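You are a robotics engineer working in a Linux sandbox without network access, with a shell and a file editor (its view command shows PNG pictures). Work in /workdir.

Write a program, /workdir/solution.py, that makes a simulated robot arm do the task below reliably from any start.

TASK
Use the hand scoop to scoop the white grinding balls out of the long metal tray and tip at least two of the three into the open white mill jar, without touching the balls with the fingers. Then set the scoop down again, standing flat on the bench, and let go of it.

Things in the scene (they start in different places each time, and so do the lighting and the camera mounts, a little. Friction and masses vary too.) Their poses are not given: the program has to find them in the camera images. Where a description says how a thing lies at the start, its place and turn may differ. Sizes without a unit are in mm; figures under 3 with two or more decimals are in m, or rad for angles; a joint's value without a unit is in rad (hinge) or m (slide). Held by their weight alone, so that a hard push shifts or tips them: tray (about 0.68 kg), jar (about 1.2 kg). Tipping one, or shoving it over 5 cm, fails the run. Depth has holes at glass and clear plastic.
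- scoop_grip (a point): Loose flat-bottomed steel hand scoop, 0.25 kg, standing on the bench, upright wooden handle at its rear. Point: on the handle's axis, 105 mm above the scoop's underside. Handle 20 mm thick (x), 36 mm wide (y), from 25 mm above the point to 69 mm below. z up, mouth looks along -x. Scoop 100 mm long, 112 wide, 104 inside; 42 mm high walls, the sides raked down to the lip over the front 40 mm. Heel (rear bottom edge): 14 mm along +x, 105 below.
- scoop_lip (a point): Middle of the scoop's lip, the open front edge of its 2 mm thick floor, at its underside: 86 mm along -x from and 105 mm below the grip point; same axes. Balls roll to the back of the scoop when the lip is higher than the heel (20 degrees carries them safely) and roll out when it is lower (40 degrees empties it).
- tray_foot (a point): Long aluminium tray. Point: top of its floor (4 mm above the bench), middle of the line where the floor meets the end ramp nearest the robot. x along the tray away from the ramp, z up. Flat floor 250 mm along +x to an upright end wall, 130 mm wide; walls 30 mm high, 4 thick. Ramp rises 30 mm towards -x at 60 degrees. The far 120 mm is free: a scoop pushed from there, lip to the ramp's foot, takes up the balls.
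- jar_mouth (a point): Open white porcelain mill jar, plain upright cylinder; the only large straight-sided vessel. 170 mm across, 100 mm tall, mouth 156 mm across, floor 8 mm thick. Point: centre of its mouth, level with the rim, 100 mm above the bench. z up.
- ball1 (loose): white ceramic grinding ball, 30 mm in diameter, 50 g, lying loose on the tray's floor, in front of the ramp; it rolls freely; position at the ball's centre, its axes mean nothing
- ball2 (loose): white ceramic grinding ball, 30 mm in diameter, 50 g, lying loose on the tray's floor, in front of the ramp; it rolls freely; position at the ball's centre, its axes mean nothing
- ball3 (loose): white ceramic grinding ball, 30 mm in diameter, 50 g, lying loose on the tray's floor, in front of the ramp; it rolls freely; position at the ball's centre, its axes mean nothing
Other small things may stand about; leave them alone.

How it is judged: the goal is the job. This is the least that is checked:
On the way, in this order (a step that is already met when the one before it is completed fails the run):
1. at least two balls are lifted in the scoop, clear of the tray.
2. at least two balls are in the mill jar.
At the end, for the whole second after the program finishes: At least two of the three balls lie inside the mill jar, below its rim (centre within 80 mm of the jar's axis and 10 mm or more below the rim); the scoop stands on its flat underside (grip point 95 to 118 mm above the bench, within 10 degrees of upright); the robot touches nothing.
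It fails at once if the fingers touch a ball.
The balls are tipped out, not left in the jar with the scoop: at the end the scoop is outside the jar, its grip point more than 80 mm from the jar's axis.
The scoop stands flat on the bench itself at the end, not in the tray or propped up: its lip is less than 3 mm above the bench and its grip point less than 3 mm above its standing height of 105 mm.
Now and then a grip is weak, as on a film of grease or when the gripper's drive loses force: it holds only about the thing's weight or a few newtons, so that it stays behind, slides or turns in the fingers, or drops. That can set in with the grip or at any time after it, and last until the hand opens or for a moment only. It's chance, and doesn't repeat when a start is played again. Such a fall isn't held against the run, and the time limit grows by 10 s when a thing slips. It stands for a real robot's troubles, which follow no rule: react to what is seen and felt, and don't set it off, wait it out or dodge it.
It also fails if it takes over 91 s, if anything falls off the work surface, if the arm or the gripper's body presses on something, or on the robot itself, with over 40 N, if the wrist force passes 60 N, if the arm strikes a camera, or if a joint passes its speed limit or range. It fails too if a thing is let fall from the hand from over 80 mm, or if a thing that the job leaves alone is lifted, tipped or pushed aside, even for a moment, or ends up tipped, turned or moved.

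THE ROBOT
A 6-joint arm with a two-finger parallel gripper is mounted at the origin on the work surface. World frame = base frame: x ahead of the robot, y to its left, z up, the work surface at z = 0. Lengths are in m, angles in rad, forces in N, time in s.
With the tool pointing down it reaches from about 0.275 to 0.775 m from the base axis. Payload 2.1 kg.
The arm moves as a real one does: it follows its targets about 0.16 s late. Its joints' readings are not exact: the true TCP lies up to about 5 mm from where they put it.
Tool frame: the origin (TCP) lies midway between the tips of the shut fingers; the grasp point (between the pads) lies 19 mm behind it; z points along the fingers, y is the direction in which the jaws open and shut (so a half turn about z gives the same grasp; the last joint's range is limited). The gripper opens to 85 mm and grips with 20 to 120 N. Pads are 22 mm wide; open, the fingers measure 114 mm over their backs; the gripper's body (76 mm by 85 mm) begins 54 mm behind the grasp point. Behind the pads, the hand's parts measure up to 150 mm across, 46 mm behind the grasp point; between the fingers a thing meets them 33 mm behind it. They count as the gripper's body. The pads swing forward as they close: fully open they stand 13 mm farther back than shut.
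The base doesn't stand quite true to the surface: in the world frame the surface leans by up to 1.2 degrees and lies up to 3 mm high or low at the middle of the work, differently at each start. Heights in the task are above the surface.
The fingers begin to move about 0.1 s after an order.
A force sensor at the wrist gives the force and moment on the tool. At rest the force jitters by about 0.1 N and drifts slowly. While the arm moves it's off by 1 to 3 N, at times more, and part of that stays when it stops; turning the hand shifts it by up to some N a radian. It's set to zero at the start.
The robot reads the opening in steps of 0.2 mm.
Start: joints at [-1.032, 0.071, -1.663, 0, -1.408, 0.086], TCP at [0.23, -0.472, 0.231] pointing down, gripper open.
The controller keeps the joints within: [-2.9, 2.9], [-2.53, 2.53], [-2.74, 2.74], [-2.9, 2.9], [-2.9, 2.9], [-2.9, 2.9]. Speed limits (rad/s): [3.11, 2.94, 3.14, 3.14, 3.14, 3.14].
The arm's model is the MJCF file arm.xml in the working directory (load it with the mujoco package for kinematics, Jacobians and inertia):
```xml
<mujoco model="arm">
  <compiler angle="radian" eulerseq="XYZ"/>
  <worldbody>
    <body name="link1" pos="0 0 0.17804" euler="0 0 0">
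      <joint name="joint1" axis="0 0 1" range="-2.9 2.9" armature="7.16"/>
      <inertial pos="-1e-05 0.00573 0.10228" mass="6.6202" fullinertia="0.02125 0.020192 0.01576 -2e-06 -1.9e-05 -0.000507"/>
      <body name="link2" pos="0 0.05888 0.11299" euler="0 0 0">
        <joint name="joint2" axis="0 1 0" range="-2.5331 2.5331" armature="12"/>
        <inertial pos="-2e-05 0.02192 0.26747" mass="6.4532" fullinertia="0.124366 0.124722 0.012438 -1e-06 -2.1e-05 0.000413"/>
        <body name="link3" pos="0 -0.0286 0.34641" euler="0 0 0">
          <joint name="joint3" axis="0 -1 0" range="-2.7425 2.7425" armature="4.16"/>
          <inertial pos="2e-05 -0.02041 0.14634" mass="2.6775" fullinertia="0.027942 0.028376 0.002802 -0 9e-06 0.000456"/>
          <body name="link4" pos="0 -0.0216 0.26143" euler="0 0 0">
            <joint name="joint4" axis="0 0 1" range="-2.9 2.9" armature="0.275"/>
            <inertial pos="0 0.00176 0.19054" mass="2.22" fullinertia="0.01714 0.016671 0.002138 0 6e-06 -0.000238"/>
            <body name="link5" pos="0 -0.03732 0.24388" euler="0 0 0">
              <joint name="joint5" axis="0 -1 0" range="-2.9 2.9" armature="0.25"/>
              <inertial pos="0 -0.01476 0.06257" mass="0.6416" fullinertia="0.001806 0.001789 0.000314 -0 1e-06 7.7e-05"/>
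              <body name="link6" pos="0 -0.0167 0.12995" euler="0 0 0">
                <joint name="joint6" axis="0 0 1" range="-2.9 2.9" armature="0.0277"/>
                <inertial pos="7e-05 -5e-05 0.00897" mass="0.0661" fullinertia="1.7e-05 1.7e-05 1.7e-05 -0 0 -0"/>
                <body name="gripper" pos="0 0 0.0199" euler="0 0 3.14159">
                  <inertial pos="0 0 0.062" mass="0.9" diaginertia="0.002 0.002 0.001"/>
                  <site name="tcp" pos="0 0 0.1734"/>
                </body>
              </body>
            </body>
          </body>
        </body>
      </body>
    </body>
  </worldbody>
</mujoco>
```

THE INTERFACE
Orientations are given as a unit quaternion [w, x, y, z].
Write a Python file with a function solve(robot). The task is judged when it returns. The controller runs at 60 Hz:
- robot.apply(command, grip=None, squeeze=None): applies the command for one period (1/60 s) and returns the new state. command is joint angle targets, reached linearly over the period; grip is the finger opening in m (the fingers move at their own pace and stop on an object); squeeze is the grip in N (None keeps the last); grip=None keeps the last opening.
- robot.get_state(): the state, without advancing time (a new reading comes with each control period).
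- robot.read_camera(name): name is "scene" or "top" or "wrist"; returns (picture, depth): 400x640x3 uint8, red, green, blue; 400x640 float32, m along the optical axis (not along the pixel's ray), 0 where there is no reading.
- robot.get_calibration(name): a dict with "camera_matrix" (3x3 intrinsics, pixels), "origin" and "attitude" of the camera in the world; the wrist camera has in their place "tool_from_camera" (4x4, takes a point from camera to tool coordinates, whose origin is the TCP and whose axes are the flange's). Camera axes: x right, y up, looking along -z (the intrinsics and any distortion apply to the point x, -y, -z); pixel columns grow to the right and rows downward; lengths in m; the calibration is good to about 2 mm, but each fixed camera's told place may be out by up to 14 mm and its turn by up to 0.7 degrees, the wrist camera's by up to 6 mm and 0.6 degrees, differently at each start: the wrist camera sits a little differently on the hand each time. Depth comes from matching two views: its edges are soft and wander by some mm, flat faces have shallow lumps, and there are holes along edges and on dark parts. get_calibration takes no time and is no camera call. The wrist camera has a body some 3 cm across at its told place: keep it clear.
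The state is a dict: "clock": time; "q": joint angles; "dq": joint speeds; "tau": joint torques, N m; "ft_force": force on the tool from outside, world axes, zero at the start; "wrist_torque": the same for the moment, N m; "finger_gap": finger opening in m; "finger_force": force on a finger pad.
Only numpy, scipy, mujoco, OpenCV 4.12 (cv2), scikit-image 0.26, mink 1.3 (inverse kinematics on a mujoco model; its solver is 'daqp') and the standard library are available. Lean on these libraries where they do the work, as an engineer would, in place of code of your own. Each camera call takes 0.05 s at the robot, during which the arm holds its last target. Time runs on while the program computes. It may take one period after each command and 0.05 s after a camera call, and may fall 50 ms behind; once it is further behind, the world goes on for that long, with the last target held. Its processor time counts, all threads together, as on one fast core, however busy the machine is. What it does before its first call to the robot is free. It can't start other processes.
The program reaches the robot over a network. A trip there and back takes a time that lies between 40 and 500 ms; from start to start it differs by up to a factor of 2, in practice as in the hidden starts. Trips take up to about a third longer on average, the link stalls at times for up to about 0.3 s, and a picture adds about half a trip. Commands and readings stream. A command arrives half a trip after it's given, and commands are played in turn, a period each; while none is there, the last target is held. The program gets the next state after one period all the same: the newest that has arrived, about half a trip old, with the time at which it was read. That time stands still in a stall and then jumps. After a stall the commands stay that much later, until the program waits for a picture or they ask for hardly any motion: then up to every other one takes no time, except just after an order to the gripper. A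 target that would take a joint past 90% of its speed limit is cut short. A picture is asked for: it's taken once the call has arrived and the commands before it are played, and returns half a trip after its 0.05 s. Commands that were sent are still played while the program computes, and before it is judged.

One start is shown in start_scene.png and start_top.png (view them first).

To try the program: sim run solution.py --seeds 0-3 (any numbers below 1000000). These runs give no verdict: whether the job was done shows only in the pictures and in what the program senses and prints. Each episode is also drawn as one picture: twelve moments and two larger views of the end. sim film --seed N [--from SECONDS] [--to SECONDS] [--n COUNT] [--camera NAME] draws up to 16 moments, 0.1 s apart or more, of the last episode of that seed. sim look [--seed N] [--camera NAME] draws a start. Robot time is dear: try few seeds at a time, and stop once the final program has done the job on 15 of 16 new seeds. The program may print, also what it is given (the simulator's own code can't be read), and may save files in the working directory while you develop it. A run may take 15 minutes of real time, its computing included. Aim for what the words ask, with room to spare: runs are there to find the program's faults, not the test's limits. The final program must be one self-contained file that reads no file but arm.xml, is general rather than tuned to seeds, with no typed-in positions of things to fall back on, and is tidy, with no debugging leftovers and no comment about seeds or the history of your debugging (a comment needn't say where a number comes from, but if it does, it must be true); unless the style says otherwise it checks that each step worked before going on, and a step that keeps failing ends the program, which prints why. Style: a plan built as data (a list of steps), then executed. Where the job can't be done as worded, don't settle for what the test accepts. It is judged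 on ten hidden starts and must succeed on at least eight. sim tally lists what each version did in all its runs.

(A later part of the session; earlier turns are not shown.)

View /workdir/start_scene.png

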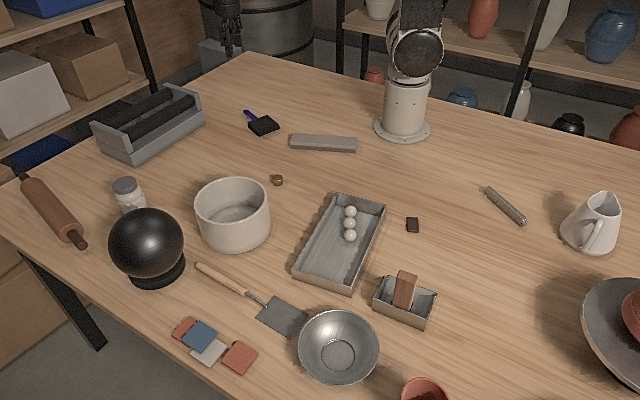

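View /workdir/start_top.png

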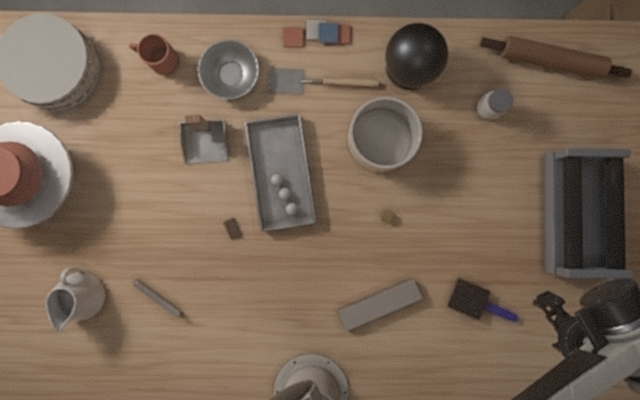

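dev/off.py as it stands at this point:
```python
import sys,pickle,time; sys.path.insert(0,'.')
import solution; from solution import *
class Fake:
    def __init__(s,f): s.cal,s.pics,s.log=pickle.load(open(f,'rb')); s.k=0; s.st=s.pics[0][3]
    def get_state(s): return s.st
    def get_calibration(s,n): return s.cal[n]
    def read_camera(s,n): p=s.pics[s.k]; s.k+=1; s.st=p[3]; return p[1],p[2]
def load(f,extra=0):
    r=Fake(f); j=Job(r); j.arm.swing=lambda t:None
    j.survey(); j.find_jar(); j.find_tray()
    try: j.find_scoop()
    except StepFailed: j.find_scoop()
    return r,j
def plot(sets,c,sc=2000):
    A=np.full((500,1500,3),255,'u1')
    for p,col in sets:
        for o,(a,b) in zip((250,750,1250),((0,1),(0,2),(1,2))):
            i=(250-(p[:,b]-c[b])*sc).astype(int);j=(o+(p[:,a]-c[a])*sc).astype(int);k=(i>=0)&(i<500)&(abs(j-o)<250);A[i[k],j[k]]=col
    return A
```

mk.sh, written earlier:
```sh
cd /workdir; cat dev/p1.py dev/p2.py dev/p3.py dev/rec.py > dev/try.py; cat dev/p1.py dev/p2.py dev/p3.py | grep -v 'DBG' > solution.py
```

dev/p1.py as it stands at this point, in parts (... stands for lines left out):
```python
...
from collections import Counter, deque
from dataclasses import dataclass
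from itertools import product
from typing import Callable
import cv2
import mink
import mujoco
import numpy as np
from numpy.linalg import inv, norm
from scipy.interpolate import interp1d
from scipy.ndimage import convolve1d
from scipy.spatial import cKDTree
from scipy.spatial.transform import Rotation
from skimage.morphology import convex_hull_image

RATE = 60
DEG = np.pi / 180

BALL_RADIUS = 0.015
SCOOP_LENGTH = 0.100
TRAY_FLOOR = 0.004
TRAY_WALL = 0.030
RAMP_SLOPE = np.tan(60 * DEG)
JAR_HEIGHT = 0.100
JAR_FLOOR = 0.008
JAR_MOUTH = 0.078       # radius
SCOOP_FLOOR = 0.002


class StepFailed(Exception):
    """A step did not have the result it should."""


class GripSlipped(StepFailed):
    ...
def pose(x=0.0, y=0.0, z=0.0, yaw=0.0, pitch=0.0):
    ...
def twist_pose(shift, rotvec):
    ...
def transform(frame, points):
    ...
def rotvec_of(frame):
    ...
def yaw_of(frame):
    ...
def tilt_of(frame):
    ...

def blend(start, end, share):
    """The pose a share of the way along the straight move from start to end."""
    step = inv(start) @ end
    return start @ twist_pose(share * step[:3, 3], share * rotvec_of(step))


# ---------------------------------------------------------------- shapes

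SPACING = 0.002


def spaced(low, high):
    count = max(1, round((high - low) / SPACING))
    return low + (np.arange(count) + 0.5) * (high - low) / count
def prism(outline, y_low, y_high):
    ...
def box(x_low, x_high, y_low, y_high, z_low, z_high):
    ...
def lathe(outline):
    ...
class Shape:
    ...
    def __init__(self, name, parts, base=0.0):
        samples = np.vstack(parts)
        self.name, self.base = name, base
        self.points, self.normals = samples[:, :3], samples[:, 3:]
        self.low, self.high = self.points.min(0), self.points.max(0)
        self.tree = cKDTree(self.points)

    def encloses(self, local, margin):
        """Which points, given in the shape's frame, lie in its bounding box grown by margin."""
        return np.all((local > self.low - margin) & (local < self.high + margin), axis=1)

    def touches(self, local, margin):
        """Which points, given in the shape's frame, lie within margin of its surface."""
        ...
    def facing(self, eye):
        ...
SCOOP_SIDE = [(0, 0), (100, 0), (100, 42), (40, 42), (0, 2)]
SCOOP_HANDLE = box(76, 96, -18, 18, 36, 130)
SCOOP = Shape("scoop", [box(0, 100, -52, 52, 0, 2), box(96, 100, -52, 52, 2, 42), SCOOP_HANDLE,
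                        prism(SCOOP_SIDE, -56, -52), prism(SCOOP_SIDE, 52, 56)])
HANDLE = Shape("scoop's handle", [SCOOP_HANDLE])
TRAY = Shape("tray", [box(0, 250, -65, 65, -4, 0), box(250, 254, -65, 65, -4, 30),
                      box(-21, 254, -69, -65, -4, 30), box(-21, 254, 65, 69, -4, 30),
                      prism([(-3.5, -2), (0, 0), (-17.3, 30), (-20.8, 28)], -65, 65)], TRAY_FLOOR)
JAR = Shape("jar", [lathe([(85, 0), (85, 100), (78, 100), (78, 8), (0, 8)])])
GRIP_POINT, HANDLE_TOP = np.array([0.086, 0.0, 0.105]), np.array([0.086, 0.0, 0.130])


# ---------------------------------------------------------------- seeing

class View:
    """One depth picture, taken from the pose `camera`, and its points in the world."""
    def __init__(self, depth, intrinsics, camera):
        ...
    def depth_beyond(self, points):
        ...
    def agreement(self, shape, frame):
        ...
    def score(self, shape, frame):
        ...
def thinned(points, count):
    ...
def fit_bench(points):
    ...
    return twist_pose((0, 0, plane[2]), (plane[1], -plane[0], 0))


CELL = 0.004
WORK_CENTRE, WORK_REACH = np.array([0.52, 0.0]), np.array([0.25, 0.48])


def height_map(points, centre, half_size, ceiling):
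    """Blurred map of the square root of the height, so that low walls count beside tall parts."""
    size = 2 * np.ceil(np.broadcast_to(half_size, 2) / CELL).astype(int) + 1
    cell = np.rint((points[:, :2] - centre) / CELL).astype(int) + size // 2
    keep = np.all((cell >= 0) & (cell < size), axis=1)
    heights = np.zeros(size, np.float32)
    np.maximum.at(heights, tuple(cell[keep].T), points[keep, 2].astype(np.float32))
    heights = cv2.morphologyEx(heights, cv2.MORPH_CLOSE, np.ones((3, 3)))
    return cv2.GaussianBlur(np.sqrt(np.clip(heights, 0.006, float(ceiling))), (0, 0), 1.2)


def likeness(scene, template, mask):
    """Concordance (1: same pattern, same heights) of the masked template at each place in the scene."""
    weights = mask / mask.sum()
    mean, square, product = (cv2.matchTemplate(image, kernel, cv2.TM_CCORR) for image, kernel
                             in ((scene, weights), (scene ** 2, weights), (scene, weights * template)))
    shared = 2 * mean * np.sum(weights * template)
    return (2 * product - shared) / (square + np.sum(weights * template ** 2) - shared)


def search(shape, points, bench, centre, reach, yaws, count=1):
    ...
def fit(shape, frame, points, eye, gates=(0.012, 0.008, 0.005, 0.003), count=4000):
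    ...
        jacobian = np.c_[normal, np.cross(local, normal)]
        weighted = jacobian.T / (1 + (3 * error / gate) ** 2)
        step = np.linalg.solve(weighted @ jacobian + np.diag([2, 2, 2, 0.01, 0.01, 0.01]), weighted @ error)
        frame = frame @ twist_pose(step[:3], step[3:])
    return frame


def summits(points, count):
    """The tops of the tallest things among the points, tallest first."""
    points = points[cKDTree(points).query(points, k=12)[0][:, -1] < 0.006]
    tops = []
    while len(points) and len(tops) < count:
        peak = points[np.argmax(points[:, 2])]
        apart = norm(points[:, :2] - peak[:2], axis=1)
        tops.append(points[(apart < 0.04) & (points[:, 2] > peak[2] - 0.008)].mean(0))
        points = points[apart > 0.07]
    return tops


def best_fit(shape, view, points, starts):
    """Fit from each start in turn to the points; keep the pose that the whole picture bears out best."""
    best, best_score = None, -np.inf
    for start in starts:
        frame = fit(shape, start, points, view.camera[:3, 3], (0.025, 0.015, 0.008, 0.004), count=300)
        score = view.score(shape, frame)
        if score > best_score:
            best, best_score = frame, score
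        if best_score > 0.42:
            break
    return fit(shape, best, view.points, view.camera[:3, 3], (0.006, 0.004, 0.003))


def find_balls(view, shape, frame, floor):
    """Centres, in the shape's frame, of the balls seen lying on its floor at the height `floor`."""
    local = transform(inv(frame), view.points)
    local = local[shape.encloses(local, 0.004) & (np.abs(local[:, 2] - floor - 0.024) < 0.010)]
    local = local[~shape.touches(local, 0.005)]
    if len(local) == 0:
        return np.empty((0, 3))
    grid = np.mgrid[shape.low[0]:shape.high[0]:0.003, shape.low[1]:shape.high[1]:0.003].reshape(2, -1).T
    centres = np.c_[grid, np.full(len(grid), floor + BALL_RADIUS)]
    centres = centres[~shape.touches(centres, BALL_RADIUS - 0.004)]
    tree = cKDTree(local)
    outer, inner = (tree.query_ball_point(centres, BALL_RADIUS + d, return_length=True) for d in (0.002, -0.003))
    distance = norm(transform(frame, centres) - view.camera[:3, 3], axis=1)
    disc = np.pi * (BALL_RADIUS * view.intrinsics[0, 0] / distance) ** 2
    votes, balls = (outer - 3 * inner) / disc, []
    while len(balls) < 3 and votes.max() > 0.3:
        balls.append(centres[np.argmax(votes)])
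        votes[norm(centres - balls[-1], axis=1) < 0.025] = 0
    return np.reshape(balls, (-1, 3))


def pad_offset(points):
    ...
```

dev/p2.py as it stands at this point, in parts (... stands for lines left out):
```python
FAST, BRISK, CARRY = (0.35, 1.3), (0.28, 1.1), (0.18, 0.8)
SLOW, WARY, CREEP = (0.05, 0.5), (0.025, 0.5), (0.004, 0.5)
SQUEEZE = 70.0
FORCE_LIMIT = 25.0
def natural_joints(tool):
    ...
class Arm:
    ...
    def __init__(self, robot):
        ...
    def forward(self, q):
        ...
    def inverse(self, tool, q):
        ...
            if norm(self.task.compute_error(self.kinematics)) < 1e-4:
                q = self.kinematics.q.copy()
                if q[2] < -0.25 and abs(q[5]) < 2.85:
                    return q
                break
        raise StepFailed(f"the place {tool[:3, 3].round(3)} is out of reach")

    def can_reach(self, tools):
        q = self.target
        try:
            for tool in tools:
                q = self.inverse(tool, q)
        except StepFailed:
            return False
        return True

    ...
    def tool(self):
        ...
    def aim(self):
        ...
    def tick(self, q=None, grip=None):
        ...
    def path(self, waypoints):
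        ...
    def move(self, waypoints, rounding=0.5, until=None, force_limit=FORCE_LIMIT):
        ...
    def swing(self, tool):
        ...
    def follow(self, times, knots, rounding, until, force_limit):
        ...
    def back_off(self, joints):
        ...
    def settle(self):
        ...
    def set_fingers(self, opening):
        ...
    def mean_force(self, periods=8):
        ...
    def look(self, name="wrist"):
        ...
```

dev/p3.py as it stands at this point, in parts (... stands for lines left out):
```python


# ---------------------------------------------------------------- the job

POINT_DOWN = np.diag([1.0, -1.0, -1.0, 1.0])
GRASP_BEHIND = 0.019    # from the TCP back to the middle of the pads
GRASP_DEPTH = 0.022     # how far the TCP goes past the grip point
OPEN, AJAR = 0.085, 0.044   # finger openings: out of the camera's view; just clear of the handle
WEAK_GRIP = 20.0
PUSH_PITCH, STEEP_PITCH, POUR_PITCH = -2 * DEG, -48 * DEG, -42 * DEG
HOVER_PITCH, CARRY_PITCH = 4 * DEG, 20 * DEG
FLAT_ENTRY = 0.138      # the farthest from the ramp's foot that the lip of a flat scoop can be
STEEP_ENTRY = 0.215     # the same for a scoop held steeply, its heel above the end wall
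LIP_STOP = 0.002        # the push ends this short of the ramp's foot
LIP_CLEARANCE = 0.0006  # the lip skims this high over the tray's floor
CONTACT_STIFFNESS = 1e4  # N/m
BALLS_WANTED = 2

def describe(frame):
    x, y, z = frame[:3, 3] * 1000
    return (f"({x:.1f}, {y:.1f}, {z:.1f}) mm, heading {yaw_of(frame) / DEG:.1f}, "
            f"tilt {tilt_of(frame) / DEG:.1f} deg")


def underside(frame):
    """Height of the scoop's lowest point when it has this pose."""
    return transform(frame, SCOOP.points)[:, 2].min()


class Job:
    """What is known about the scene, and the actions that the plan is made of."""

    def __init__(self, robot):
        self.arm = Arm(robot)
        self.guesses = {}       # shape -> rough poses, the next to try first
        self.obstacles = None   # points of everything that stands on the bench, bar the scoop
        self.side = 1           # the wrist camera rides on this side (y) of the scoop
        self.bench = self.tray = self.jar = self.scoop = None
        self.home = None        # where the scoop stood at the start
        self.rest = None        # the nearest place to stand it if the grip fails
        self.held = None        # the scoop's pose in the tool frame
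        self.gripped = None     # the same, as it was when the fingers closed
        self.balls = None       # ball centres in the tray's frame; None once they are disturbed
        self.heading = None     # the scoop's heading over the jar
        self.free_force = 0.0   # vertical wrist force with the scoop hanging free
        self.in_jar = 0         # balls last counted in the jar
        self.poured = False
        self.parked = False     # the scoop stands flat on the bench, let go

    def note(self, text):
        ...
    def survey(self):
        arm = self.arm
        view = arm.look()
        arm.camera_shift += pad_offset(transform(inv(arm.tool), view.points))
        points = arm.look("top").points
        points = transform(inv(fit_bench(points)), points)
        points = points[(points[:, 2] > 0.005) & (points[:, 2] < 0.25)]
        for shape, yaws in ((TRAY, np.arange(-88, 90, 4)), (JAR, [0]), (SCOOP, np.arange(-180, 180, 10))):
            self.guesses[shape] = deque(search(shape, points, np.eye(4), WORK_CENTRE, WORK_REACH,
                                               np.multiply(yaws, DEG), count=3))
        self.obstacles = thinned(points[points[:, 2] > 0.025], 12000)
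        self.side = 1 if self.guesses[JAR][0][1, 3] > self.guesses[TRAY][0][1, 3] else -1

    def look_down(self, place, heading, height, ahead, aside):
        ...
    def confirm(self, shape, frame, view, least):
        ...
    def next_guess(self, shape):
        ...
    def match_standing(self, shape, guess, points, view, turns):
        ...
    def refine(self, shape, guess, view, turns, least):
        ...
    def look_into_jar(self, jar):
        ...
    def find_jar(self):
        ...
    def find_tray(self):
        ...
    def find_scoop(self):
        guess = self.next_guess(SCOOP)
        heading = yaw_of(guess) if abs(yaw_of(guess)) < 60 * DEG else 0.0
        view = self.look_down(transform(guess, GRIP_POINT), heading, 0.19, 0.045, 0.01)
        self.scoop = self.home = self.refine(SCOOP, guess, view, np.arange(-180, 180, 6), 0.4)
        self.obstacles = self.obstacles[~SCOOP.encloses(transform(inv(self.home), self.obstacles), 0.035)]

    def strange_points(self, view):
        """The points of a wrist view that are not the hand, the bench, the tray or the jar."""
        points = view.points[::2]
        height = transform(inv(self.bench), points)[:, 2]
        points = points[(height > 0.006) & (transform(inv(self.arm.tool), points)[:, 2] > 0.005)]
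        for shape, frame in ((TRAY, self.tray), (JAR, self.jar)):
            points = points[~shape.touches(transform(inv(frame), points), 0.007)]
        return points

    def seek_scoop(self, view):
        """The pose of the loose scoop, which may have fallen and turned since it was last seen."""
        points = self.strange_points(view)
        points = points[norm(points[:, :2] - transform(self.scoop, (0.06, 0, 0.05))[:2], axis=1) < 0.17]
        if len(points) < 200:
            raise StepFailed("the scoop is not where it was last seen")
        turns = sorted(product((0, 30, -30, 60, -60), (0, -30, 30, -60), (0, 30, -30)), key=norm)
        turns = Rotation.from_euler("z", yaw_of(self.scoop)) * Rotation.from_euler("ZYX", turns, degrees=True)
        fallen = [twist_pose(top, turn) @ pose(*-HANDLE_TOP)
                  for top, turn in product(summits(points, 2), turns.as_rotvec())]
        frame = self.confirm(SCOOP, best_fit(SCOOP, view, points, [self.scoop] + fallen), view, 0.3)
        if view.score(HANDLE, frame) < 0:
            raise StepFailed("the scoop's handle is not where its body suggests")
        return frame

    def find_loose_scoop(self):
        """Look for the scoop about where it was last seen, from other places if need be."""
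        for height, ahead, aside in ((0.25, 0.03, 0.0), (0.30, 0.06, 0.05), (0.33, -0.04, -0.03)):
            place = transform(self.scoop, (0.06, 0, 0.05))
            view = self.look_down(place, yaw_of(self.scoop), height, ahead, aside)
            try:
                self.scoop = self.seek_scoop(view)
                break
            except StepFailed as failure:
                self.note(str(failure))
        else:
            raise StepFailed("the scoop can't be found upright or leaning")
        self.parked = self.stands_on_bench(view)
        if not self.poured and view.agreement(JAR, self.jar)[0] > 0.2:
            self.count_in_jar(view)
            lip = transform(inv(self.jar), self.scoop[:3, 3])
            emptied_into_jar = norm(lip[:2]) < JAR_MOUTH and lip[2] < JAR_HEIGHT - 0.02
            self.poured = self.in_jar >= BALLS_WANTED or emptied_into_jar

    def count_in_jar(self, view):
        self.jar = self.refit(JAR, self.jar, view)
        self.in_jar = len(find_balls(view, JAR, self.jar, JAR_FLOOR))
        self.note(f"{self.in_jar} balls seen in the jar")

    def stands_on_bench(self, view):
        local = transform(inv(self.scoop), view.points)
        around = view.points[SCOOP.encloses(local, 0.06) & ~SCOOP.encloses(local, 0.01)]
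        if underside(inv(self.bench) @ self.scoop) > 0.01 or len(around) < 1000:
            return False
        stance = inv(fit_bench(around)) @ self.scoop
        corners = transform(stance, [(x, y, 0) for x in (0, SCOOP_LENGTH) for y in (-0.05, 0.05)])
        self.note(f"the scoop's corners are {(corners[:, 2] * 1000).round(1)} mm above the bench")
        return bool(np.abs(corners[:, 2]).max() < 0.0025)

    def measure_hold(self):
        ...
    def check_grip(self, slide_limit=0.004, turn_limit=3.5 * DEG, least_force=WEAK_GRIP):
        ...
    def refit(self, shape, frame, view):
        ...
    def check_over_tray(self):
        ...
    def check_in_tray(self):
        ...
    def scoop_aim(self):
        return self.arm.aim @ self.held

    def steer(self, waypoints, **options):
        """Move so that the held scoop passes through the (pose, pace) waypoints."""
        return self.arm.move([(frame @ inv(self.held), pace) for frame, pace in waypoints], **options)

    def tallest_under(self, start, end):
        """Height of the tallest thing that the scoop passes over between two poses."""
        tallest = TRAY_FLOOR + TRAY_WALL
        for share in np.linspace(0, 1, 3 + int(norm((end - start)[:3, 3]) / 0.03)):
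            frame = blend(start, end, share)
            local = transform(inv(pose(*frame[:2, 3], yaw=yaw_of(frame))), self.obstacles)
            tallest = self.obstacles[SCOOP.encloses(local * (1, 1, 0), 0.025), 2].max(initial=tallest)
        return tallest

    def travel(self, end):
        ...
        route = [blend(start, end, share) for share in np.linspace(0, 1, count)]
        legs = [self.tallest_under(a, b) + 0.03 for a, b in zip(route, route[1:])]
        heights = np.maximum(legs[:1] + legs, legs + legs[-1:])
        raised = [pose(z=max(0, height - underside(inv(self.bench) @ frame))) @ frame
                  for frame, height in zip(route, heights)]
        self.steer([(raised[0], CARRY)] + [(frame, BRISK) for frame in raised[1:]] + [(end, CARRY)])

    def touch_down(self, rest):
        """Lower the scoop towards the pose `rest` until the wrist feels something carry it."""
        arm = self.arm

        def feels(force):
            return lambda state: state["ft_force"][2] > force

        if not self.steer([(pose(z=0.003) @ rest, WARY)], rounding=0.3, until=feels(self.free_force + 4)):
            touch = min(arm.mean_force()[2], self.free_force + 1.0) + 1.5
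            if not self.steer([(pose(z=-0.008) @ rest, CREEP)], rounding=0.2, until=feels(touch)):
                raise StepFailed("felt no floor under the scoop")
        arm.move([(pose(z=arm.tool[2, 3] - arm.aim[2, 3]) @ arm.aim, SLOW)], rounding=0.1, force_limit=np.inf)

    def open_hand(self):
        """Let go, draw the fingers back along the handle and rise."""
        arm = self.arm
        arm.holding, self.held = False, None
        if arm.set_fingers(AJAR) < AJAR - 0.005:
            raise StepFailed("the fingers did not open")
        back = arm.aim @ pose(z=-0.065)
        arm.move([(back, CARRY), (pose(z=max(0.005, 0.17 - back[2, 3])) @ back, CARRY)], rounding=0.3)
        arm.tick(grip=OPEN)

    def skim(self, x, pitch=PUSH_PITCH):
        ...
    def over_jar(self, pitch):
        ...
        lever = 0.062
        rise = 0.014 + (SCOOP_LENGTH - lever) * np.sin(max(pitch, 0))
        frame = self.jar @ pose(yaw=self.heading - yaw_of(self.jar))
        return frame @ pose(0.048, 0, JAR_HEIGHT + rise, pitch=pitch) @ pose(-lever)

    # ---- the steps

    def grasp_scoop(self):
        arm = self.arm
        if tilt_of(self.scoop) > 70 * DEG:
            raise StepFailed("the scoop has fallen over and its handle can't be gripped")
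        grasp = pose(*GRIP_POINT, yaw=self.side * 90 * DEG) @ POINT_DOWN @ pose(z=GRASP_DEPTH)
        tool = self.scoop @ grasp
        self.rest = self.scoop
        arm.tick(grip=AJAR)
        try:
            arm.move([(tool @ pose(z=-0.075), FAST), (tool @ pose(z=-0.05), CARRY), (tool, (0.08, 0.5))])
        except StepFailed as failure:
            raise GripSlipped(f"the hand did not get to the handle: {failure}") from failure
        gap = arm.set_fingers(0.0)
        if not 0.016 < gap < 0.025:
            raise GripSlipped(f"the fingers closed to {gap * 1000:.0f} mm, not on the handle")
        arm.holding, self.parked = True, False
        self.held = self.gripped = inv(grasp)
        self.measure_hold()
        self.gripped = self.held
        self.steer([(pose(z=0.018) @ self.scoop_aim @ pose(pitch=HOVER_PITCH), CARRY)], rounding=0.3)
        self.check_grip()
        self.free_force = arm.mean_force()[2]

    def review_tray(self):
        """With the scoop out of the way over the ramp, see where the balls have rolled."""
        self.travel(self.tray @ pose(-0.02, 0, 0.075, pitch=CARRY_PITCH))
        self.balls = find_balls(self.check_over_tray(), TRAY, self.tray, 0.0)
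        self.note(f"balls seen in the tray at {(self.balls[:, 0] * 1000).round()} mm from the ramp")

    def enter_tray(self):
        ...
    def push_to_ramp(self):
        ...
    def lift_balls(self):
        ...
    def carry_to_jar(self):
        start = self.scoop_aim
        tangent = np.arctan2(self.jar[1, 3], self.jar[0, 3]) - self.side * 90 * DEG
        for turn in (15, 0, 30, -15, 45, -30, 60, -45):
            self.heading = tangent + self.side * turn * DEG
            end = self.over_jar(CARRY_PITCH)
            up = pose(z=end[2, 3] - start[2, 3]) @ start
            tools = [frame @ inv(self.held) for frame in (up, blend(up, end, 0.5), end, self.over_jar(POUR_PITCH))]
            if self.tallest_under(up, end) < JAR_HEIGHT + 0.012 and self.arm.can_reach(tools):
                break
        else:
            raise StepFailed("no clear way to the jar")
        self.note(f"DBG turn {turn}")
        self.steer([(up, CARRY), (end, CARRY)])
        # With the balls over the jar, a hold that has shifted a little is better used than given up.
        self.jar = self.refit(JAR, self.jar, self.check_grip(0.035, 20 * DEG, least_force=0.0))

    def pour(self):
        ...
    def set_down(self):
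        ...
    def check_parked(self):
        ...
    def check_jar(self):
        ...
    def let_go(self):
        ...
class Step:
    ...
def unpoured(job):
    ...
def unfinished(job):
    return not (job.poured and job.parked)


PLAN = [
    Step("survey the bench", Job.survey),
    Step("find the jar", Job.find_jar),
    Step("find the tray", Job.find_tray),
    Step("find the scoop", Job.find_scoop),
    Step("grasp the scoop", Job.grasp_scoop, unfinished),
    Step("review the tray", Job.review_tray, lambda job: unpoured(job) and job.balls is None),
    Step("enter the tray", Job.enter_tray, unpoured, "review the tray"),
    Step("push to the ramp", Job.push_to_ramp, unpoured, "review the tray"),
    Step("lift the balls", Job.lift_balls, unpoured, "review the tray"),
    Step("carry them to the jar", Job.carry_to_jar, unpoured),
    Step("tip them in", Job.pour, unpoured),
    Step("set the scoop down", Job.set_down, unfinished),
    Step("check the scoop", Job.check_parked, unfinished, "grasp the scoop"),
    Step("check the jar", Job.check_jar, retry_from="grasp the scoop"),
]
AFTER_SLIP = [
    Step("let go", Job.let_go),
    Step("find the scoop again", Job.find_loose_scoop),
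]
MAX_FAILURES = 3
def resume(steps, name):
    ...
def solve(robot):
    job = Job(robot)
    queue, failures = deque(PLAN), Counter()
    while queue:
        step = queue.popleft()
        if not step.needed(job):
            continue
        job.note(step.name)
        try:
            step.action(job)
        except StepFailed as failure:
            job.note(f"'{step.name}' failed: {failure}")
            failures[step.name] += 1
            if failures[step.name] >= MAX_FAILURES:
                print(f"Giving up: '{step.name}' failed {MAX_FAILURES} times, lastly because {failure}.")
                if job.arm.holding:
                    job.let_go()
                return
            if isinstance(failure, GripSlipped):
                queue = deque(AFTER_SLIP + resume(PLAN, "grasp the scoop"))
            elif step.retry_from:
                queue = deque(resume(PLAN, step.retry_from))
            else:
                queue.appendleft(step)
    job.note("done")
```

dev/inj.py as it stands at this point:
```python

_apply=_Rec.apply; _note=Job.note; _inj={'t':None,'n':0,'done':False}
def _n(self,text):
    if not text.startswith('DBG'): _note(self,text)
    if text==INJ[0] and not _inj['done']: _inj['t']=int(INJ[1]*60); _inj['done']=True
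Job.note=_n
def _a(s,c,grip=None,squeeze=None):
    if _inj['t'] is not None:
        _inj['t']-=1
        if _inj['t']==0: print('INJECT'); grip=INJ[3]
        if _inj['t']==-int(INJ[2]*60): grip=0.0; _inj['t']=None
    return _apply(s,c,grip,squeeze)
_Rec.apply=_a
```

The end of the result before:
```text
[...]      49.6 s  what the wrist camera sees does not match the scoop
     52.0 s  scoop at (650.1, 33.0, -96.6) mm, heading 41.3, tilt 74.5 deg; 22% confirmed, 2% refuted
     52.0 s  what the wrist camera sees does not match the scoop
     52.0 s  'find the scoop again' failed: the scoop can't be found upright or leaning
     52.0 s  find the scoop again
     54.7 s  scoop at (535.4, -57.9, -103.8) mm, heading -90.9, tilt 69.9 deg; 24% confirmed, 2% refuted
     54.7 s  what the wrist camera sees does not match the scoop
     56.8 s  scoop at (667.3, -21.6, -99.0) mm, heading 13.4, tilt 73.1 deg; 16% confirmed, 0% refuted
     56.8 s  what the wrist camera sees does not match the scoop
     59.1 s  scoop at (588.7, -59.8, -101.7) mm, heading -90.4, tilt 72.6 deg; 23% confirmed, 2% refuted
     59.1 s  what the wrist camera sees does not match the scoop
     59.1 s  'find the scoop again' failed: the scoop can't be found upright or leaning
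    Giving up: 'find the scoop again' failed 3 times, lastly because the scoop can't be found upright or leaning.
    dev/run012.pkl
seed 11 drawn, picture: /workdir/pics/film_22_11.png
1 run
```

```bash
cd /workdir && python -c "
import cv2,numpy as np
cv2.imwrite('pics/a.png',np.vstack([cv2.imread('pics/film_20_9.png')[450:],cv2.imread('pics/film_22_11.png')[450:]]))"
```

View /workdir/pics/a.png

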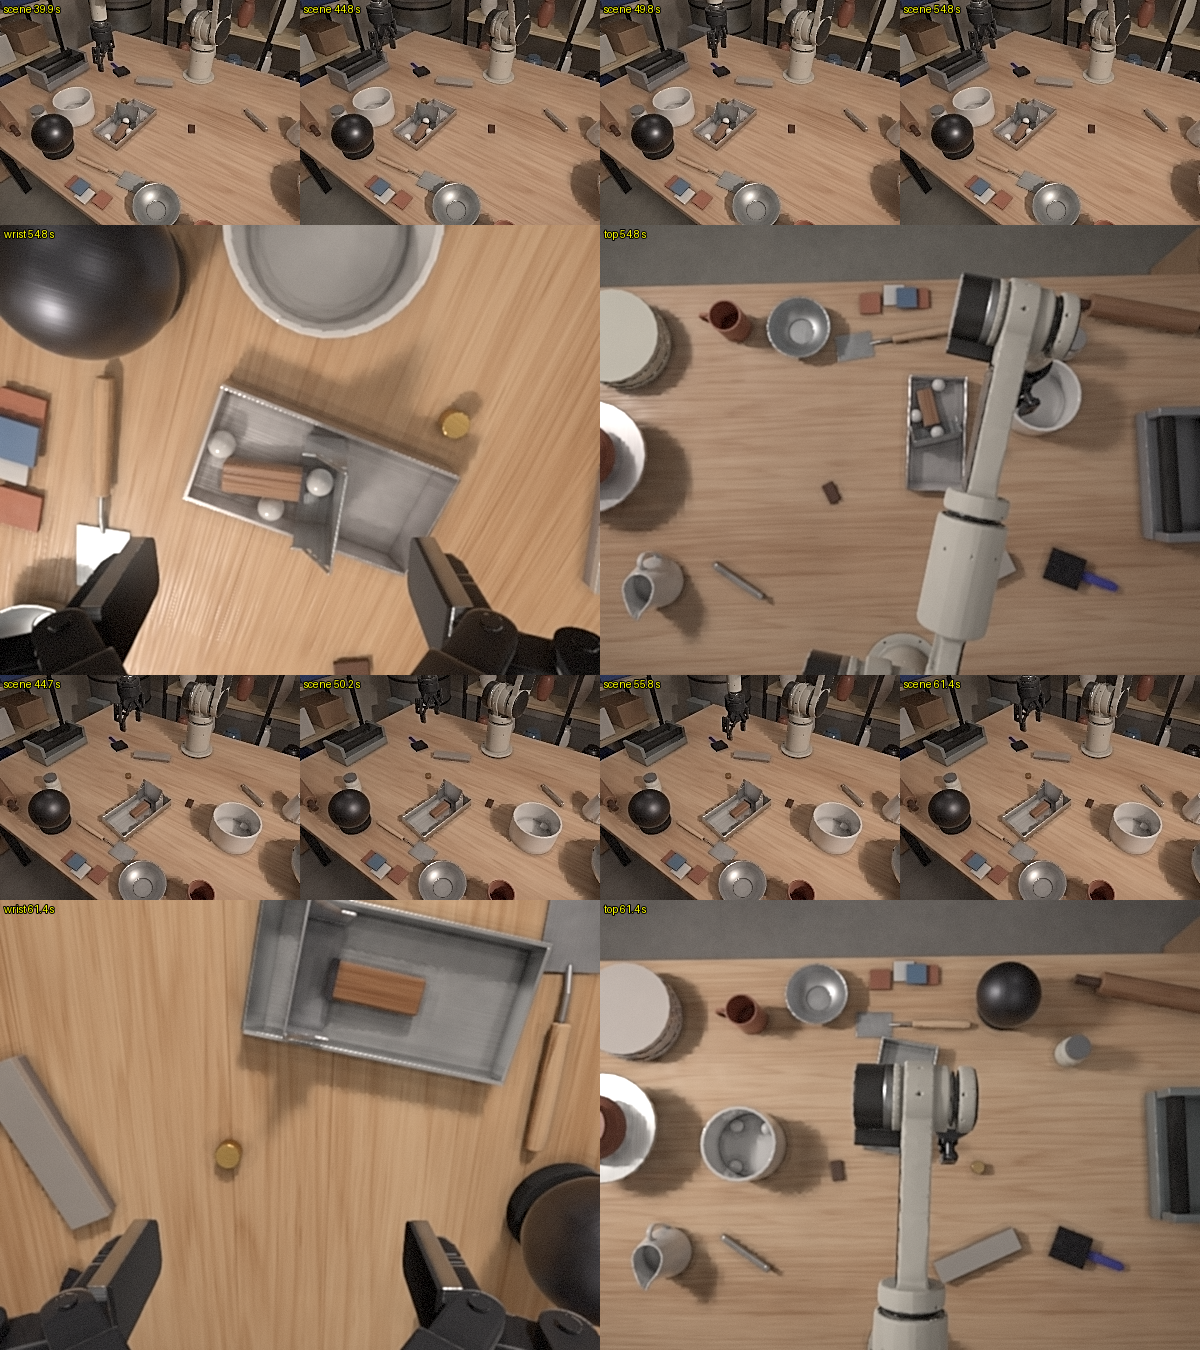

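```bash
cd /workdir && cat > dev/t5.py <<'E'
from off import *
BACK=pose(z=.1)@pose(pitch=90*DEG)
L=Shape('lying',[np.c_[transform(BACK,SCOOP.points),SCOOP.normals@BACK[:3,:3].T]])
for f,ks in (('dev/run006.pkl',(13,14,15)),('dev/run011.pkl',(-1,-2,-3)),('dev/run012.pkl',(-1,-2,-3))):
    r,j=load(f)
    for k in ks:
        r.k=k%len(r.pics); v=j.arm.look(); p=j.strange_points(v); t=time.process_time()
        c=search(L,p,j.bench,transform(j.tray,(.1,0,0))[:2],.2,np.arange(-180,180,10)*DEG,2)
        fr=best_fit(SCOOP,v,p,[x@BACK for x in c]); print(describe(fr),np.round(v.agreement(SCOOP,fr),2),np.round(v.agreement(HANDLE,fr),2),round(time.process_time()-t,2))
a=j.arm
for x,y in ((.45,-.25),(.55,.2),(.65,.2),(.55,-.35)):
  for h in (0,30,-30):
    o=[]
    for tilt in (0,15,30,45,60):
        T=pose(x,y,.12,h*DEG,-tilt*DEG)@POINT_DOWN
        try: q=a.inverse(T,natural_joints(T) if tilt==0 else q); o.append(q[3:].round(1).tolist())
        except StepFailed: o.append(None)
    print(x,y,h,o)
E
python dev/t5.py | grep -v " s  "
```

```text
(716.8, 123.3, 105.3) mm, heading -179.3, tilt 87.1 deg [0.29 0.41] [0.77 0.01] 0.24
(712.1, 125.2, 105.5) mm, heading -177.6, tilt 87.0 deg [0.31 0.35] [0.59 0.01] 0.25
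(560.3, 106.7, 112.3) mm, heading -166.8, tilt 93.0 deg [0.6  0.03] [0.9  0.01] 0.22
(547.1, -88.3, 105.3) mm, heading -135.1, tilt 92.9 deg [0.62 0.05] [0.91 0.02] 0.23
(548.6, -87.8, 107.2) mm, heading -144.8, tilt 93.6 deg [0.65 0.04] [0.88 0.02] 0.21
(548.1, -87.3, 106.9) mm, heading -138.5, tilt 93.7 deg [0.56 0.06] [0.87 0.02] 0.21
(503.8, 28.8, 101.4) mm, heading 169.6, tilt 90.7 deg [0.61 0.04] [0.86 0.02] 0.24
(403.3, 13.8, 101.3) mm, heading -57.5, tilt 86.5 deg [0.03 0.34] [0.17 0.34] 0.23
(503.5, 27.0, 102.7) mm, heading 163.1, tilt 91.1 deg [0.42 0.02] [0.85 0.02] 0.22
0.45 -0.25 0 [[-0.0, -1.2, -0.4], [0.2, -0.9, -0.6], [0.4, -0.7, -0.9], [0.9, -0.7, -1.4], [1.4, -0.8, -2.0]]
0.45 -0.25 30 [[-0.0, -1.2, -0.9], [0.3, -1.1, -1.2], [0.6, -1.0, -1.5], [0.9, -1.1, -1.9], [1.1, -1.3, -2.2]]
0.45 -0.25 -30 [[-0.0, -1.2, 0.1], [-0.0, -0.9, 0.1], [-0.1, -0.6, 0.2], [-0.5, -0.2, 0.6], [1.1, 0.1, -1.0]]
0.55 0.2 0 [[-0.0, -1.2, 0.4], [-0.2, -0.9, 0.6], [-0.5, -0.6, 0.9], [-1.2, -0.4, 1.6], [-2.1, -0.5, 2.4]]
0.55 0.2 30 [[-0.0, -1.2, -0.1], [0.0, -0.9, -0.1], [0.1, -0.6, -0.2], [0.5, -0.3, -0.6], [1.8, -0.4, -2.1]]
0.55 0.2 -30 [[-0.0, -1.2, 0.9], [-0.3, -1.0, 1.2], [-0.6, -0.9, 1.6], [-1.0, -0.9, 2.0], [-1.3, -1.1, 2.3]]
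0.65 0.2 0 [[-0.0, -1.3, 0.4], [-0.1, -1.0, 0.5], [-0.4, -0.6, 0.7], [-1.2, -0.4, 1.5], [-2.3, -0.4, 2.5]]
0.65 0.2 30 [[-0.0, -1.3, -0.2], [0.1, -1.0, -0.2], [0.2, -0.6, -0.3], [0.6, -0.3, -0.8], [1.8, -0.4, -2.1]]
0.65 0.2 -30 [[-0.0, -1.3, 0.9], [-0.2, -1.1, 1.1], [-0.6, -0.9, 1.4], [-1.0, -0.9, 1.8], [-1.4, -1.0, 2.2]]
0.55 -0.35 0 [[-0.0, -1.3, -0.5], [0.2, -1.0, -0.6], [0.5, -0.8, -0.9], [0.9, -0.7, -1.4], [1.5, -0.8, -2.0]]
0.55 -0.35 30 [[-0.0, -1.3, -1.0], [0.3, -1.1, -1.2], [0.6, -1.1, -1.5], [0.9, -1.1, -1.8], [1.1, -1.3, -2.0]]
0.55 -0.35 -30 [[-0.0, -1.3, 0.0], [-0.0, -0.9, 0.0], [-0.0, -0.6, 0.1], [-0.2, -0.2, 0.2], [0.2, 0.2, -0.1]]
```

```bash
cd /workdir && python - <<'E'
def rep(a,b):
    global s
    assert s.count(a)==1,(s.count(a),a); s=s.replace(a,b)
def span(a,b,new):
    global s
    i=s.index(a); j=s.index(b,i); s=s[:i]+new+s[j:]
s=open('dev/p1.py').read()
rep('''    def encloses(self''','''    def placed(self, frame):
        """The same shape with its origin elsewhere: `frame` is its pose in the new one."""
        return Shape(self.name, [np.c_[transform(frame, self.points), self.normals @ frame[:3, :3].T]])

    def encloses(self''')
rep("""GRIP_POINT, HANDLE_TOP""","""# The scoop fallen onto its back or either side: its pose over the bench, and its shape then.
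FALLEN = [(frame, SCOOP.placed(frame)) for frame in (
    pose(z=SCOOP_LENGTH, pitch=90 * DEG),
    twist_pose((0, 0, 0.056), (90 * DEG, 0, 0)), twist_pose((0, 0, 0.056), (-90 * DEG, 0, 0)))]
GRIP_POINT, HANDLE_TOP""")
span("def height_map(","def likeness(",'''def top_heights(points, centre, half_size):
    """The height of the highest point in each cell of a grid about centre."""
    size = 2 * np.ceil(np.broadcast_to(half_size, 2) / CELL).astype(int) + 1
    cell = np.rint((points[:, :2] - centre) / CELL).astype(int) + size // 2
    keep = np.all((cell >= 0) & (cell < size), axis=1)
    heights = np.zeros(size, np.float32)
    np.maximum.at(heights, tuple(cell[keep].T), points[keep, 2].astype(np.float32))
    return heights


def height_map(points, centre, half_size, ceiling):
    """Blurred map of the square root of the height, so that low walls count beside tall parts."""
    heights = cv2.morphologyEx(top_heights(points, centre, half_size), cv2.MORPH_CLOSE, np.ones((3, 3)))
    return cv2.GaussianBlur(np.sqrt(np.clip(heights, 0.006, float(ceiling))), (0, 0), 1.2)


class Relief:
    """How high things stand on the bench, each widened by 2 cm."""

    def __init__(self, points):
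        disc = cv2.getStructuringElement(cv2.MORPH_ELLIPSE, (11, 11))
        self.heights = cv2.dilate(top_heights(points, WORK_CENTRE, WORK_REACH + 0.2), disc)

    def clearance(self, points):
        """The least height of any of the points above what is under it."""
        size = np.array(self.heights.shape)
        cell = (np.rint((points[:, :2] - WORK_CENTRE) / CELL).astype(int) + size // 2).clip(0, size - 1)
        return np.min(points[:, 2] - self.heights[tuple(cell.T)])


''')
span("def best_fit(","def find_balls(",'''def best_fit(shape, view, points, starts):
    """Fit from each start in turn to the points; keep the pose that the whole picture bears out best."""
    best, best_score = None, -np.inf
    for start in starts:
        frame = fit(shape, start, points, view.camera[:3, 3], (0.025, 0.015, 0.008, 0.004), count=300)
        score = view.score(shape, frame)
        if score > best_score:
            best, best_score = frame, score
        if best_score > 0.42:
            break
    return fit(shape, best, view.points, view.camera[:3, 3], (0.006, 0.004, 0.003))


''')
rep('''# ---------------------------------------------------------------- shapes
''','''def route(start, end):
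    """Poses at short steps along the straight move from start to end."""
    step = inv(start) @ end
    count = 2 + int(max(norm(step[:3, 3]) / 0.03, norm(rotvec_of(step)) / (10 * DEG)))
    return [blend(start, end, share) for share in np.linspace(0, 1, count)]


# ---------------------------------------------------------------- shapes
''')
open('dev/p1.py','w').write(s)

s=open('dev/p2.py').read()
rep('''    def can_reach(self, tools):
        q = self.target
''','''    def can_reach(self, tools, q):
        """Whether the arm, starting from the joints q, can take the tool through these poses."""
''')
open('dev/p2.py','w').write(s)

s=open('dev/p3.py').read()
span("def underside(","class Job:",'''def hand_is_clear(tool, opening, points):
    """Whether fingers, hand and camera can come in along the tool's z without meeting the points."""
    x, y, z = transform(inv(tool), points).T
    fingers = (np.abs(x) < 0.015) & (np.abs(y) < opening / 2 + 0.018) & (z < 0.003)
    body = (np.abs(x) < 0.042) & (np.abs(y) < 0.08) & (z < -0.055)
    camera = (np.hypot(x - 0.083, y) < 0.04) & (z < -0.11)
    return np.count_nonzero(fingers | body | camera) < 12


''')
rep("""        self.side = 1 ""","""        self.relief = None      # the same as a height map
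        self.side = 1 """.replace("XX","")) if s.count("        self.side = 1 ")==1 else rep("        self.side = 1           #","        self.relief = None      # the same as a height map\n        self.side = 1           #")
rep("""        self.obstacles = self.obstacles[~SCOOP.encloses(transform(inv(self.home), self.obstacles), 0.035)]
""","""        self.obstacles = self.obstacles[~SCOOP.encloses(transform(inv(self.home), self.obstacles), 0.035)]
        self.relief = Relief(np.vstack([self.obstacles, transform(inv(self.bench) @ self.tray, TRAY.points),
                                        transform(inv(self.bench) @ self.jar, JAR.points)]))
""")
span("    def seek_scoop(","        self.parked = self.stands_on_bench(view)",'''    def landings(self, points, place):
        """Poses that the scoop may have come to rest in near a place, the likelier first."""
        yield self.scoop
        turns = sorted(product((0, 35, -35, 70, -70), (0, -30, 30, -60), (0, 30, -30)), key=norm)
        turns = Rotation.from_euler("z", yaw_of(self.scoop)) * Rotation.from_euler("ZYX", turns, degrees=True)
        leaning = [twist_pose(top, turn) @ pose(*-HANDLE_TOP)
                   for turn, top in product(turns.as_rotvec(), summits(points, 2))]
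        yield from leaning[:14]
        for frame, shape in FALLEN:
            for match in search(shape, points, self.bench, place, 0.2, np.arange(-180, 180, 10) * DEG, count=4):
                yield match @ frame
        yield from leaning[14:]

    def seek_scoop(self, view):
        """The pose of the loose scoop, which may have fallen and turned since it was last seen."""
        place = transform(self.scoop, SCOOP_MIDDLE)[:2]
        points = self.strange_points(view)
        points = points[norm(points[:, :2] - place, axis=1) < 0.25]
        if len(points) < 200:
            raise StepFailed("the scoop is not where it was last seen")
        frame = self.confirm(SCOOP, best_fit(SCOOP, view, points, self.landings(points, place)), view, 0.3)
        if view.score(HANDLE, frame) < 0:
            raise StepFailed("the scoop's handle is not where its body suggests")
        return frame

    def find_loose_scoop(self):
        """Look for the scoop about where it was last seen, from other places if need be."""
        for height, ahead, aside in ((0.26, 0.03, 0.0), (0.33, -0.06, 0.08), (0.35, 0.08, -0.06)):
            heading = yaw_of(self.scoop) if self.is_upright() else 0.0
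            view = self.look_down(transform(self.scoop, SCOOP_MIDDLE), heading, height, ahead, aside)
            try:
                self.scoop = self.seek_scoop(view)
                break
            except StepFailed as failure:
                self.note(str(failure))
        else:
            raise StepFailed("the scoop can't be found")
''')
rep("""        self.parked = self.stands_on_bench(view)
""","""        self.parked = self.is_upright() and self.stands_on_bench(view)
""")
rep("""    def stands_on_bench(self, view):""","""    def is_upright(self):
        \"\"\"Whether the scoop stands or leans so that its handle can be gripped from the top.\"\"\"
        return tilt_of(self.scoop) < 65 * DEG

    def stands_on_bench(self, view):""")
rep("if underside(inv(self.bench) @ self.scoop) > 0.01 or len(around) < 1000:","if (inv(self.bench) @ self.scoop)[2, 3] > 0.01 or len(around) < 1000:")
span("    def tallest_under(","    def touch_down(",'''    def clearance(self, scoop):
        return self.relief.clearance(transform(inv(self.bench) @ scoop, SCOOP.points[::20]))

    def raised_route(self, start, end):
        """The scoop's way between two poses, lifted to pass 3 cm over everything."""
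        frames = route(start, end)
        places = np.array([transform(frame, SCOOP_MIDDLE) for frame in frames])
        least = places[:, 2] + [max(0, 0.03 - self.clearance(frame)) for frame in frames]
        apart = norm(places[:, None, :2] - places[:, :2], axis=2)
        heights = np.max(least - 0.4 * np.maximum(0, apart - 0.03), axis=1)
        return [pose(z=height - place[2]) @ frame for frame, place, height in zip(frames, places, heights)]

    def travel(self, end):
        """Take the scoop up, low over whatever is in the way, and down to `end`."""
        first, *others = self.raised_route(self.scoop_aim, end)
        self.steer([(first, CARRY)] + [(frame, BRISK) for frame in others] + [(end, CARRY)], rounding=0.4)

''')
rep("""        if arm.set_fingers(AJAR) < AJAR - 0.005:
""","""        opening = AJAR if arm.state["finger_gap"] < 0.03 else AJAR_ACROSS
        if arm.set_fingers(opening) < opening - 0.005:
""")
rep("0.17 - back[2, 3]","0.19 - back[2, 3]")
rep("OPEN, AJAR = 0.085, 0.044   # finger openings: out of the camera's view; just clear of the handle\n",
"""OPEN = 0.085            # keeps the fingers out of the camera's view
AJAR, AJAR_ACROSS = 0.044, 0.054    # just clear of the handle's thickness; of its width
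SCOOP_MIDDLE = np.array([0.06, 0.0, 0.05])
""")
span("    def grasp_scoop(","    def review_tray(",'''    def close_on_handle(self, tool, opening, width):
        """Bring the fingers in along the tool's z to the pose `tool` and grip the handle."""
        arm = self.arm
        self.rest = self.scoop
        arm.tick(grip=opening)
        try:
            arm.move([(tool @ pose(z=-0.075), FAST), (tool @ pose(z=-0.05), CARRY), (tool, (0.08, 0.5))])
        except StepFailed as failure:
            raise GripSlipped(f"the hand did not get to the handle: {failure}") from failure
        gap = arm.set_fingers(0.0)
        if abs(gap - width) > 0.005:
            raise GripSlipped(f"the fingers closed to {gap * 1000:.0f} mm, not on the handle")
        arm.holding, self.parked = True, False
        self.held = self.gripped = inv(tool) @ self.scoop

    def grasp_scoop(self):
        grasp = pose(*GRIP_POINT, yaw=self.side * 90 * DEG) @ POINT_DOWN @ pose(z=GRASP_DEPTH)
        self.close_on_handle(self.scoop @ grasp, AJAR, HANDLE_THICKNESS)
        self.measure_hold()
        self.gripped = self.held
        self.steer([(pose(z=0.018) @ self.scoop_aim @ pose(pitch=HOVER_PITCH), CARRY)], rounding=0.3)
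        self.check_grip()
        self.free_force = self.arm.mean_force()[2]

    def slanting_grasps(self, jaw_axis, depth):
        """Tool poses on the fallen scoop's handle, leaning towards its free end, with level jaws."""
        along = -self.scoop[:3, 2]
        down = np.cross(jaw_axis, along)
        down *= -np.sign(down[2])
        for lean, height, flip in product((35, 25, 15), (0.1, 0.08, 0.115), (1, -1)):
            approach = np.cos(lean * DEG) * down + np.sin(lean * DEG) * along
            tool = pose(*transform(self.scoop, (GRIP_POINT[0], 0, height)) + depth * approach)
            tool[:3, :3] = np.c_[np.cross(flip * jaw_axis, approach), flip * jaw_axis, approach]
            yield tool

    def stand_scoop_up(self):
        """Take the fallen scoop by its handle, turn it upright and stand it at its home."""
        arm = self.arm
        view = self.look_down(transform(self.scoop, GRIP_POINT), 0.0, 0.21, 0.0, 0.02)
        self.scoop = self.seek_scoop(view)
        if abs(self.scoop[2, 0]) > abs(self.scoop[2, 1]):
            jaw_axis, depth, opening, width = self.scoop[:3, 1], 0.004, AJAR_ACROSS, HANDLE_WIDTH
        else:
            jaw_axis, depth, opening, width = self.scoop[:3, 0], 0.016, AJAR, HANDLE_THICKNESS
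        others = view.points[(transform(inv(self.bench), view.points)[:, 2] > 0.012)
                             & (transform(inv(arm.tool), view.points)[:, 2] > 0.03)]
        others = dense(others[~SCOOP.touches(transform(inv(self.scoop), others), 0.007)])
        above_home = pose(z=0.02) @ self.home
        way = self.raised_route(self.scoop, above_home)
        for tool in self.slanting_grasps(jaw_axis, depth):
            start = pose(z=0.1) @ tool @ pose(z=-0.075)
            tools = [start, tool] + [frame @ inv(self.scoop) @ tool for frame in way]
            if hand_is_clear(tool, opening, others) and arm.can_reach(tools, natural_joints(start)):
                break
        else:
            raise StepFailed("the fingers can't get at the fallen scoop's handle without touching something")
        arm.swing(start)
        self.close_on_handle(tool, opening, width)
        self.travel(above_home)
        self.free_force = arm.mean_force()[2]
        self.touch_down(self.home)
        self.scoop = self.home
        self.open_hand()
        self.find_loose_scoop()
        if not self.is_upright():
            raise StepFailed("the scoop is still not upright")

''')
span("            tools = [frame @ inv(self.held) for frame in (up,","                break\n        else:\n            raise StepFailed(\"no clear",'''            way = route(up, end)
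            tools = [frame @ inv(self.held) for frame in way[::3] + [end, self.over_jar(POUR_PITCH)]]
            if min(map(self.clearance, way)) > 0 and self.arm.can_reach(tools, self.arm.target):
''')
rep('''    Step("grasp the scoop", Job.grasp_scoop, unfinished),''','''    Step("stand the scoop up", Job.stand_scoop_up, lambda job: not job.is_upright()),
    Step("grasp the scoop", Job.grasp_scoop, unfinished),''')
s=s.replace('unfinished, "grasp the scoop")','unfinished, "stand the scoop up")').replace('resume(PLAN, "grasp the scoop")','resume(PLAN, "stand the scoop up")')
open('dev/p3.py','w').write(s)

s=open('dev/p1.py').read()
rep('''def summits(points, count):
    """The tops of the tallest things among the points, tallest first."""
    points = points[cKDTree(points).query(points, k=12)[0][:, -1] < 0.006]
''','''def dense(points):
    """The points without the stray ones that trail behind edges."""
    return points[cKDTree(points).query(points, k=12)[0][:, -1] < 0.005]


def summits(points, count):
    """The tops of the tallest things among the points, tallest first."""
    points = dense(points)
''')
rep("SCOOP_FLOOR = 0.002\n","")
rep("SCOOP_LENGTH = 0.100\n","SCOOP_LENGTH = 0.100\nSCOOP_FLOOR = 0.002\nHANDLE_THICKNESS, HANDLE_WIDTH = 0.020, 0.036\n")
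open('dev/p1.py','w').write(s)
s=open('dev/inj.py').read()
rep("        if _inj['t']==-int","        if grip is not None and _inj['t']<0: _inj['t']=None\n        elif _inj['t']==-int")
open('dev/inj.py','w').write(s)
E
sh dev/mk.sh
cat > dev/t5.py <<'E'
from off import *
for f,ks in (('dev/run006.pkl',(7,13,14,15)),('dev/run011.pkl',(-1,-2,-3)),('dev/run012.pkl',(-1,-2,-3))):
    r,j=load(f); print('--')
    for k in ks:
        r.k=k%len(r.pics); v=j.arm.look(); t=time.process_time(); j.scoop=j.tray@pose(.02,0,.06)
        try: j.scoop=j.seek_scoop(v)
        except StepFailed as e: print(e); continue
        print(time.process_time()-t)
        if not j.is_upright():
            r.k=k%len(r.pics)
            def c(tool,o,w): print('grasp',describe(tool),tool[:3,0].round(2),o); raise StepFailed('stop')
            j.close_on_handle=c
            try: j.stand_scoop_up()
            except StepFailed as e: print(e,time.process_time()-t)
E
python dev/t5.py | grep -v "jar at\|tray"
```

```text
  6.4 s  scoop at (458.5, 334.8, 8.9) mm, heading -23.8, tilt 0.5 deg; 70% confirmed, 2% refuted
--
 15.7 s  scoop at (633.9, 145.2, -79.3) mm, heading -23.3, tilt 68.9 deg; 22% confirmed, 7% refuted
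what the wrist camera sees does not match the scoop
 34.4 s  scoop at (480.3, 83.7, 0.1) mm, heading 7.8, tilt 3.5 deg; 18% confirmed, 12% refuted
what the wrist camera sees does not match the scoop
 36.7 s  scoop at (483.0, 89.3, 10.6) mm, heading 6.7, tilt 1.4 deg; 43% confirmed, 16% refuted
the scoop's handle is not where its body suggests
 39.3 s  scoop at (560.4, 106.7, 112.4) mm, heading -166.1, tilt 93.0 deg; 60% confirmed, 3% refuted
0.5354203170000007
 39.3 s  scoop at (560.4, 106.7, 112.3) mm, heading -166.7, tilt 93.0 deg; 60% confirmed, 3% refuted
grasp (654.1, 115.9, 17.4) mm, heading 5.9, tilt 162.0 deg [ 0.95  0.1  -0.31] 0.054
stop 1.089292050000001
  7.0 s  scoop at (580.0, 180.3, -1.1) mm, heading -23.0, tilt 0.8 deg; 60% confirmed, 3% refuted
--
 52.5 s  scoop at (547.1, -88.3, 105.3) mm, heading -135.9, tilt 92.9 deg; 62% confirmed, 5% refuted
0.5566238639999987
 52.5 s  scoop at (547.2, -88.2, 105.4) mm, heading -135.0, tilt 93.0 deg; 62% confirmed, 5% refuted
the fingers can't get at the fallen scoop's handle without touching something 1.178343043
 49.6 s  scoop at (548.6, -88.1, 107.0) mm, heading -147.2, tilt 93.6 deg; 66% confirmed, 3% refuted
0.5407031480000004
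 49.6 s  scoop at (548.7, -88.1, 107.1) mm, heading -146.8, tilt 93.6 deg; 65% confirmed, 4% refuted
the fingers can't get at the fallen scoop's handle without touching something 0.9897406100000001
 47.3 s  scoop at (548.1, -87.3, 107.0) mm, heading -140.1, tilt 93.7 deg; 56% confirmed, 6% refuted
1.2471239579999995
 47.3 s  scoop at (548.2, -87.3, 107.0) mm, heading -140.3, tilt 93.7 deg; 56% confirmed, 6% refuted
the fingers can't get at the fallen scoop's handle without touching something 2.9003646560000007
  7.8 s  scoop at (377.1, -313.1, -2.3) mm, heading 18.4, tilt 1.4 deg; 67% confirmed, 4% refuted
--
 59.1 s  scoop at (503.8, 28.8, 101.4) mm, heading 169.6, tilt 90.7 deg; 61% confirmed, 4% refuted
1.2474238610000015
 59.1 s  scoop at (503.8, 28.6, 101.3) mm, heading 175.2, tilt 90.7 deg; 62% confirmed, 4% refuted
grasp (599.0, 12.2, 10.9) mm, heading -9.8, tilt 144.3 deg [ 0.8  -0.14 -0.58] 0.054
stop 2.778207907999999
 56.8 s  scoop at (557.9, -116.6, -101.5) mm, heading -109.7, tilt 84.8 deg; 32% confirmed, 0% refuted
1.2360524059999989
 56.8 s  scoop at (687.6, -38.6, -96.0) mm, heading -54.4, tilt 75.9 deg; 24% confirmed, 1% refuted
what the wrist camera sees does not match the scoop 2.5305739639999985
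 54.7 s  scoop at (503.5, 27.0, 102.7) mm, heading 163.1, tilt 91.1 deg; 42% confirmed, 2% refuted
1.169119478999999
 54.7 s  scoop at (503.5, 27.0, 102.7) mm, heading 163.1, tilt 91.1 deg; 42% confirmed, 2% refuted
grasp (578.4, 14.6, 11.9) mm, heading -9.5, tilt 143.9 deg [ 0.8  -0.13 -0.59] 0.054
stop 2.575644349000001
```

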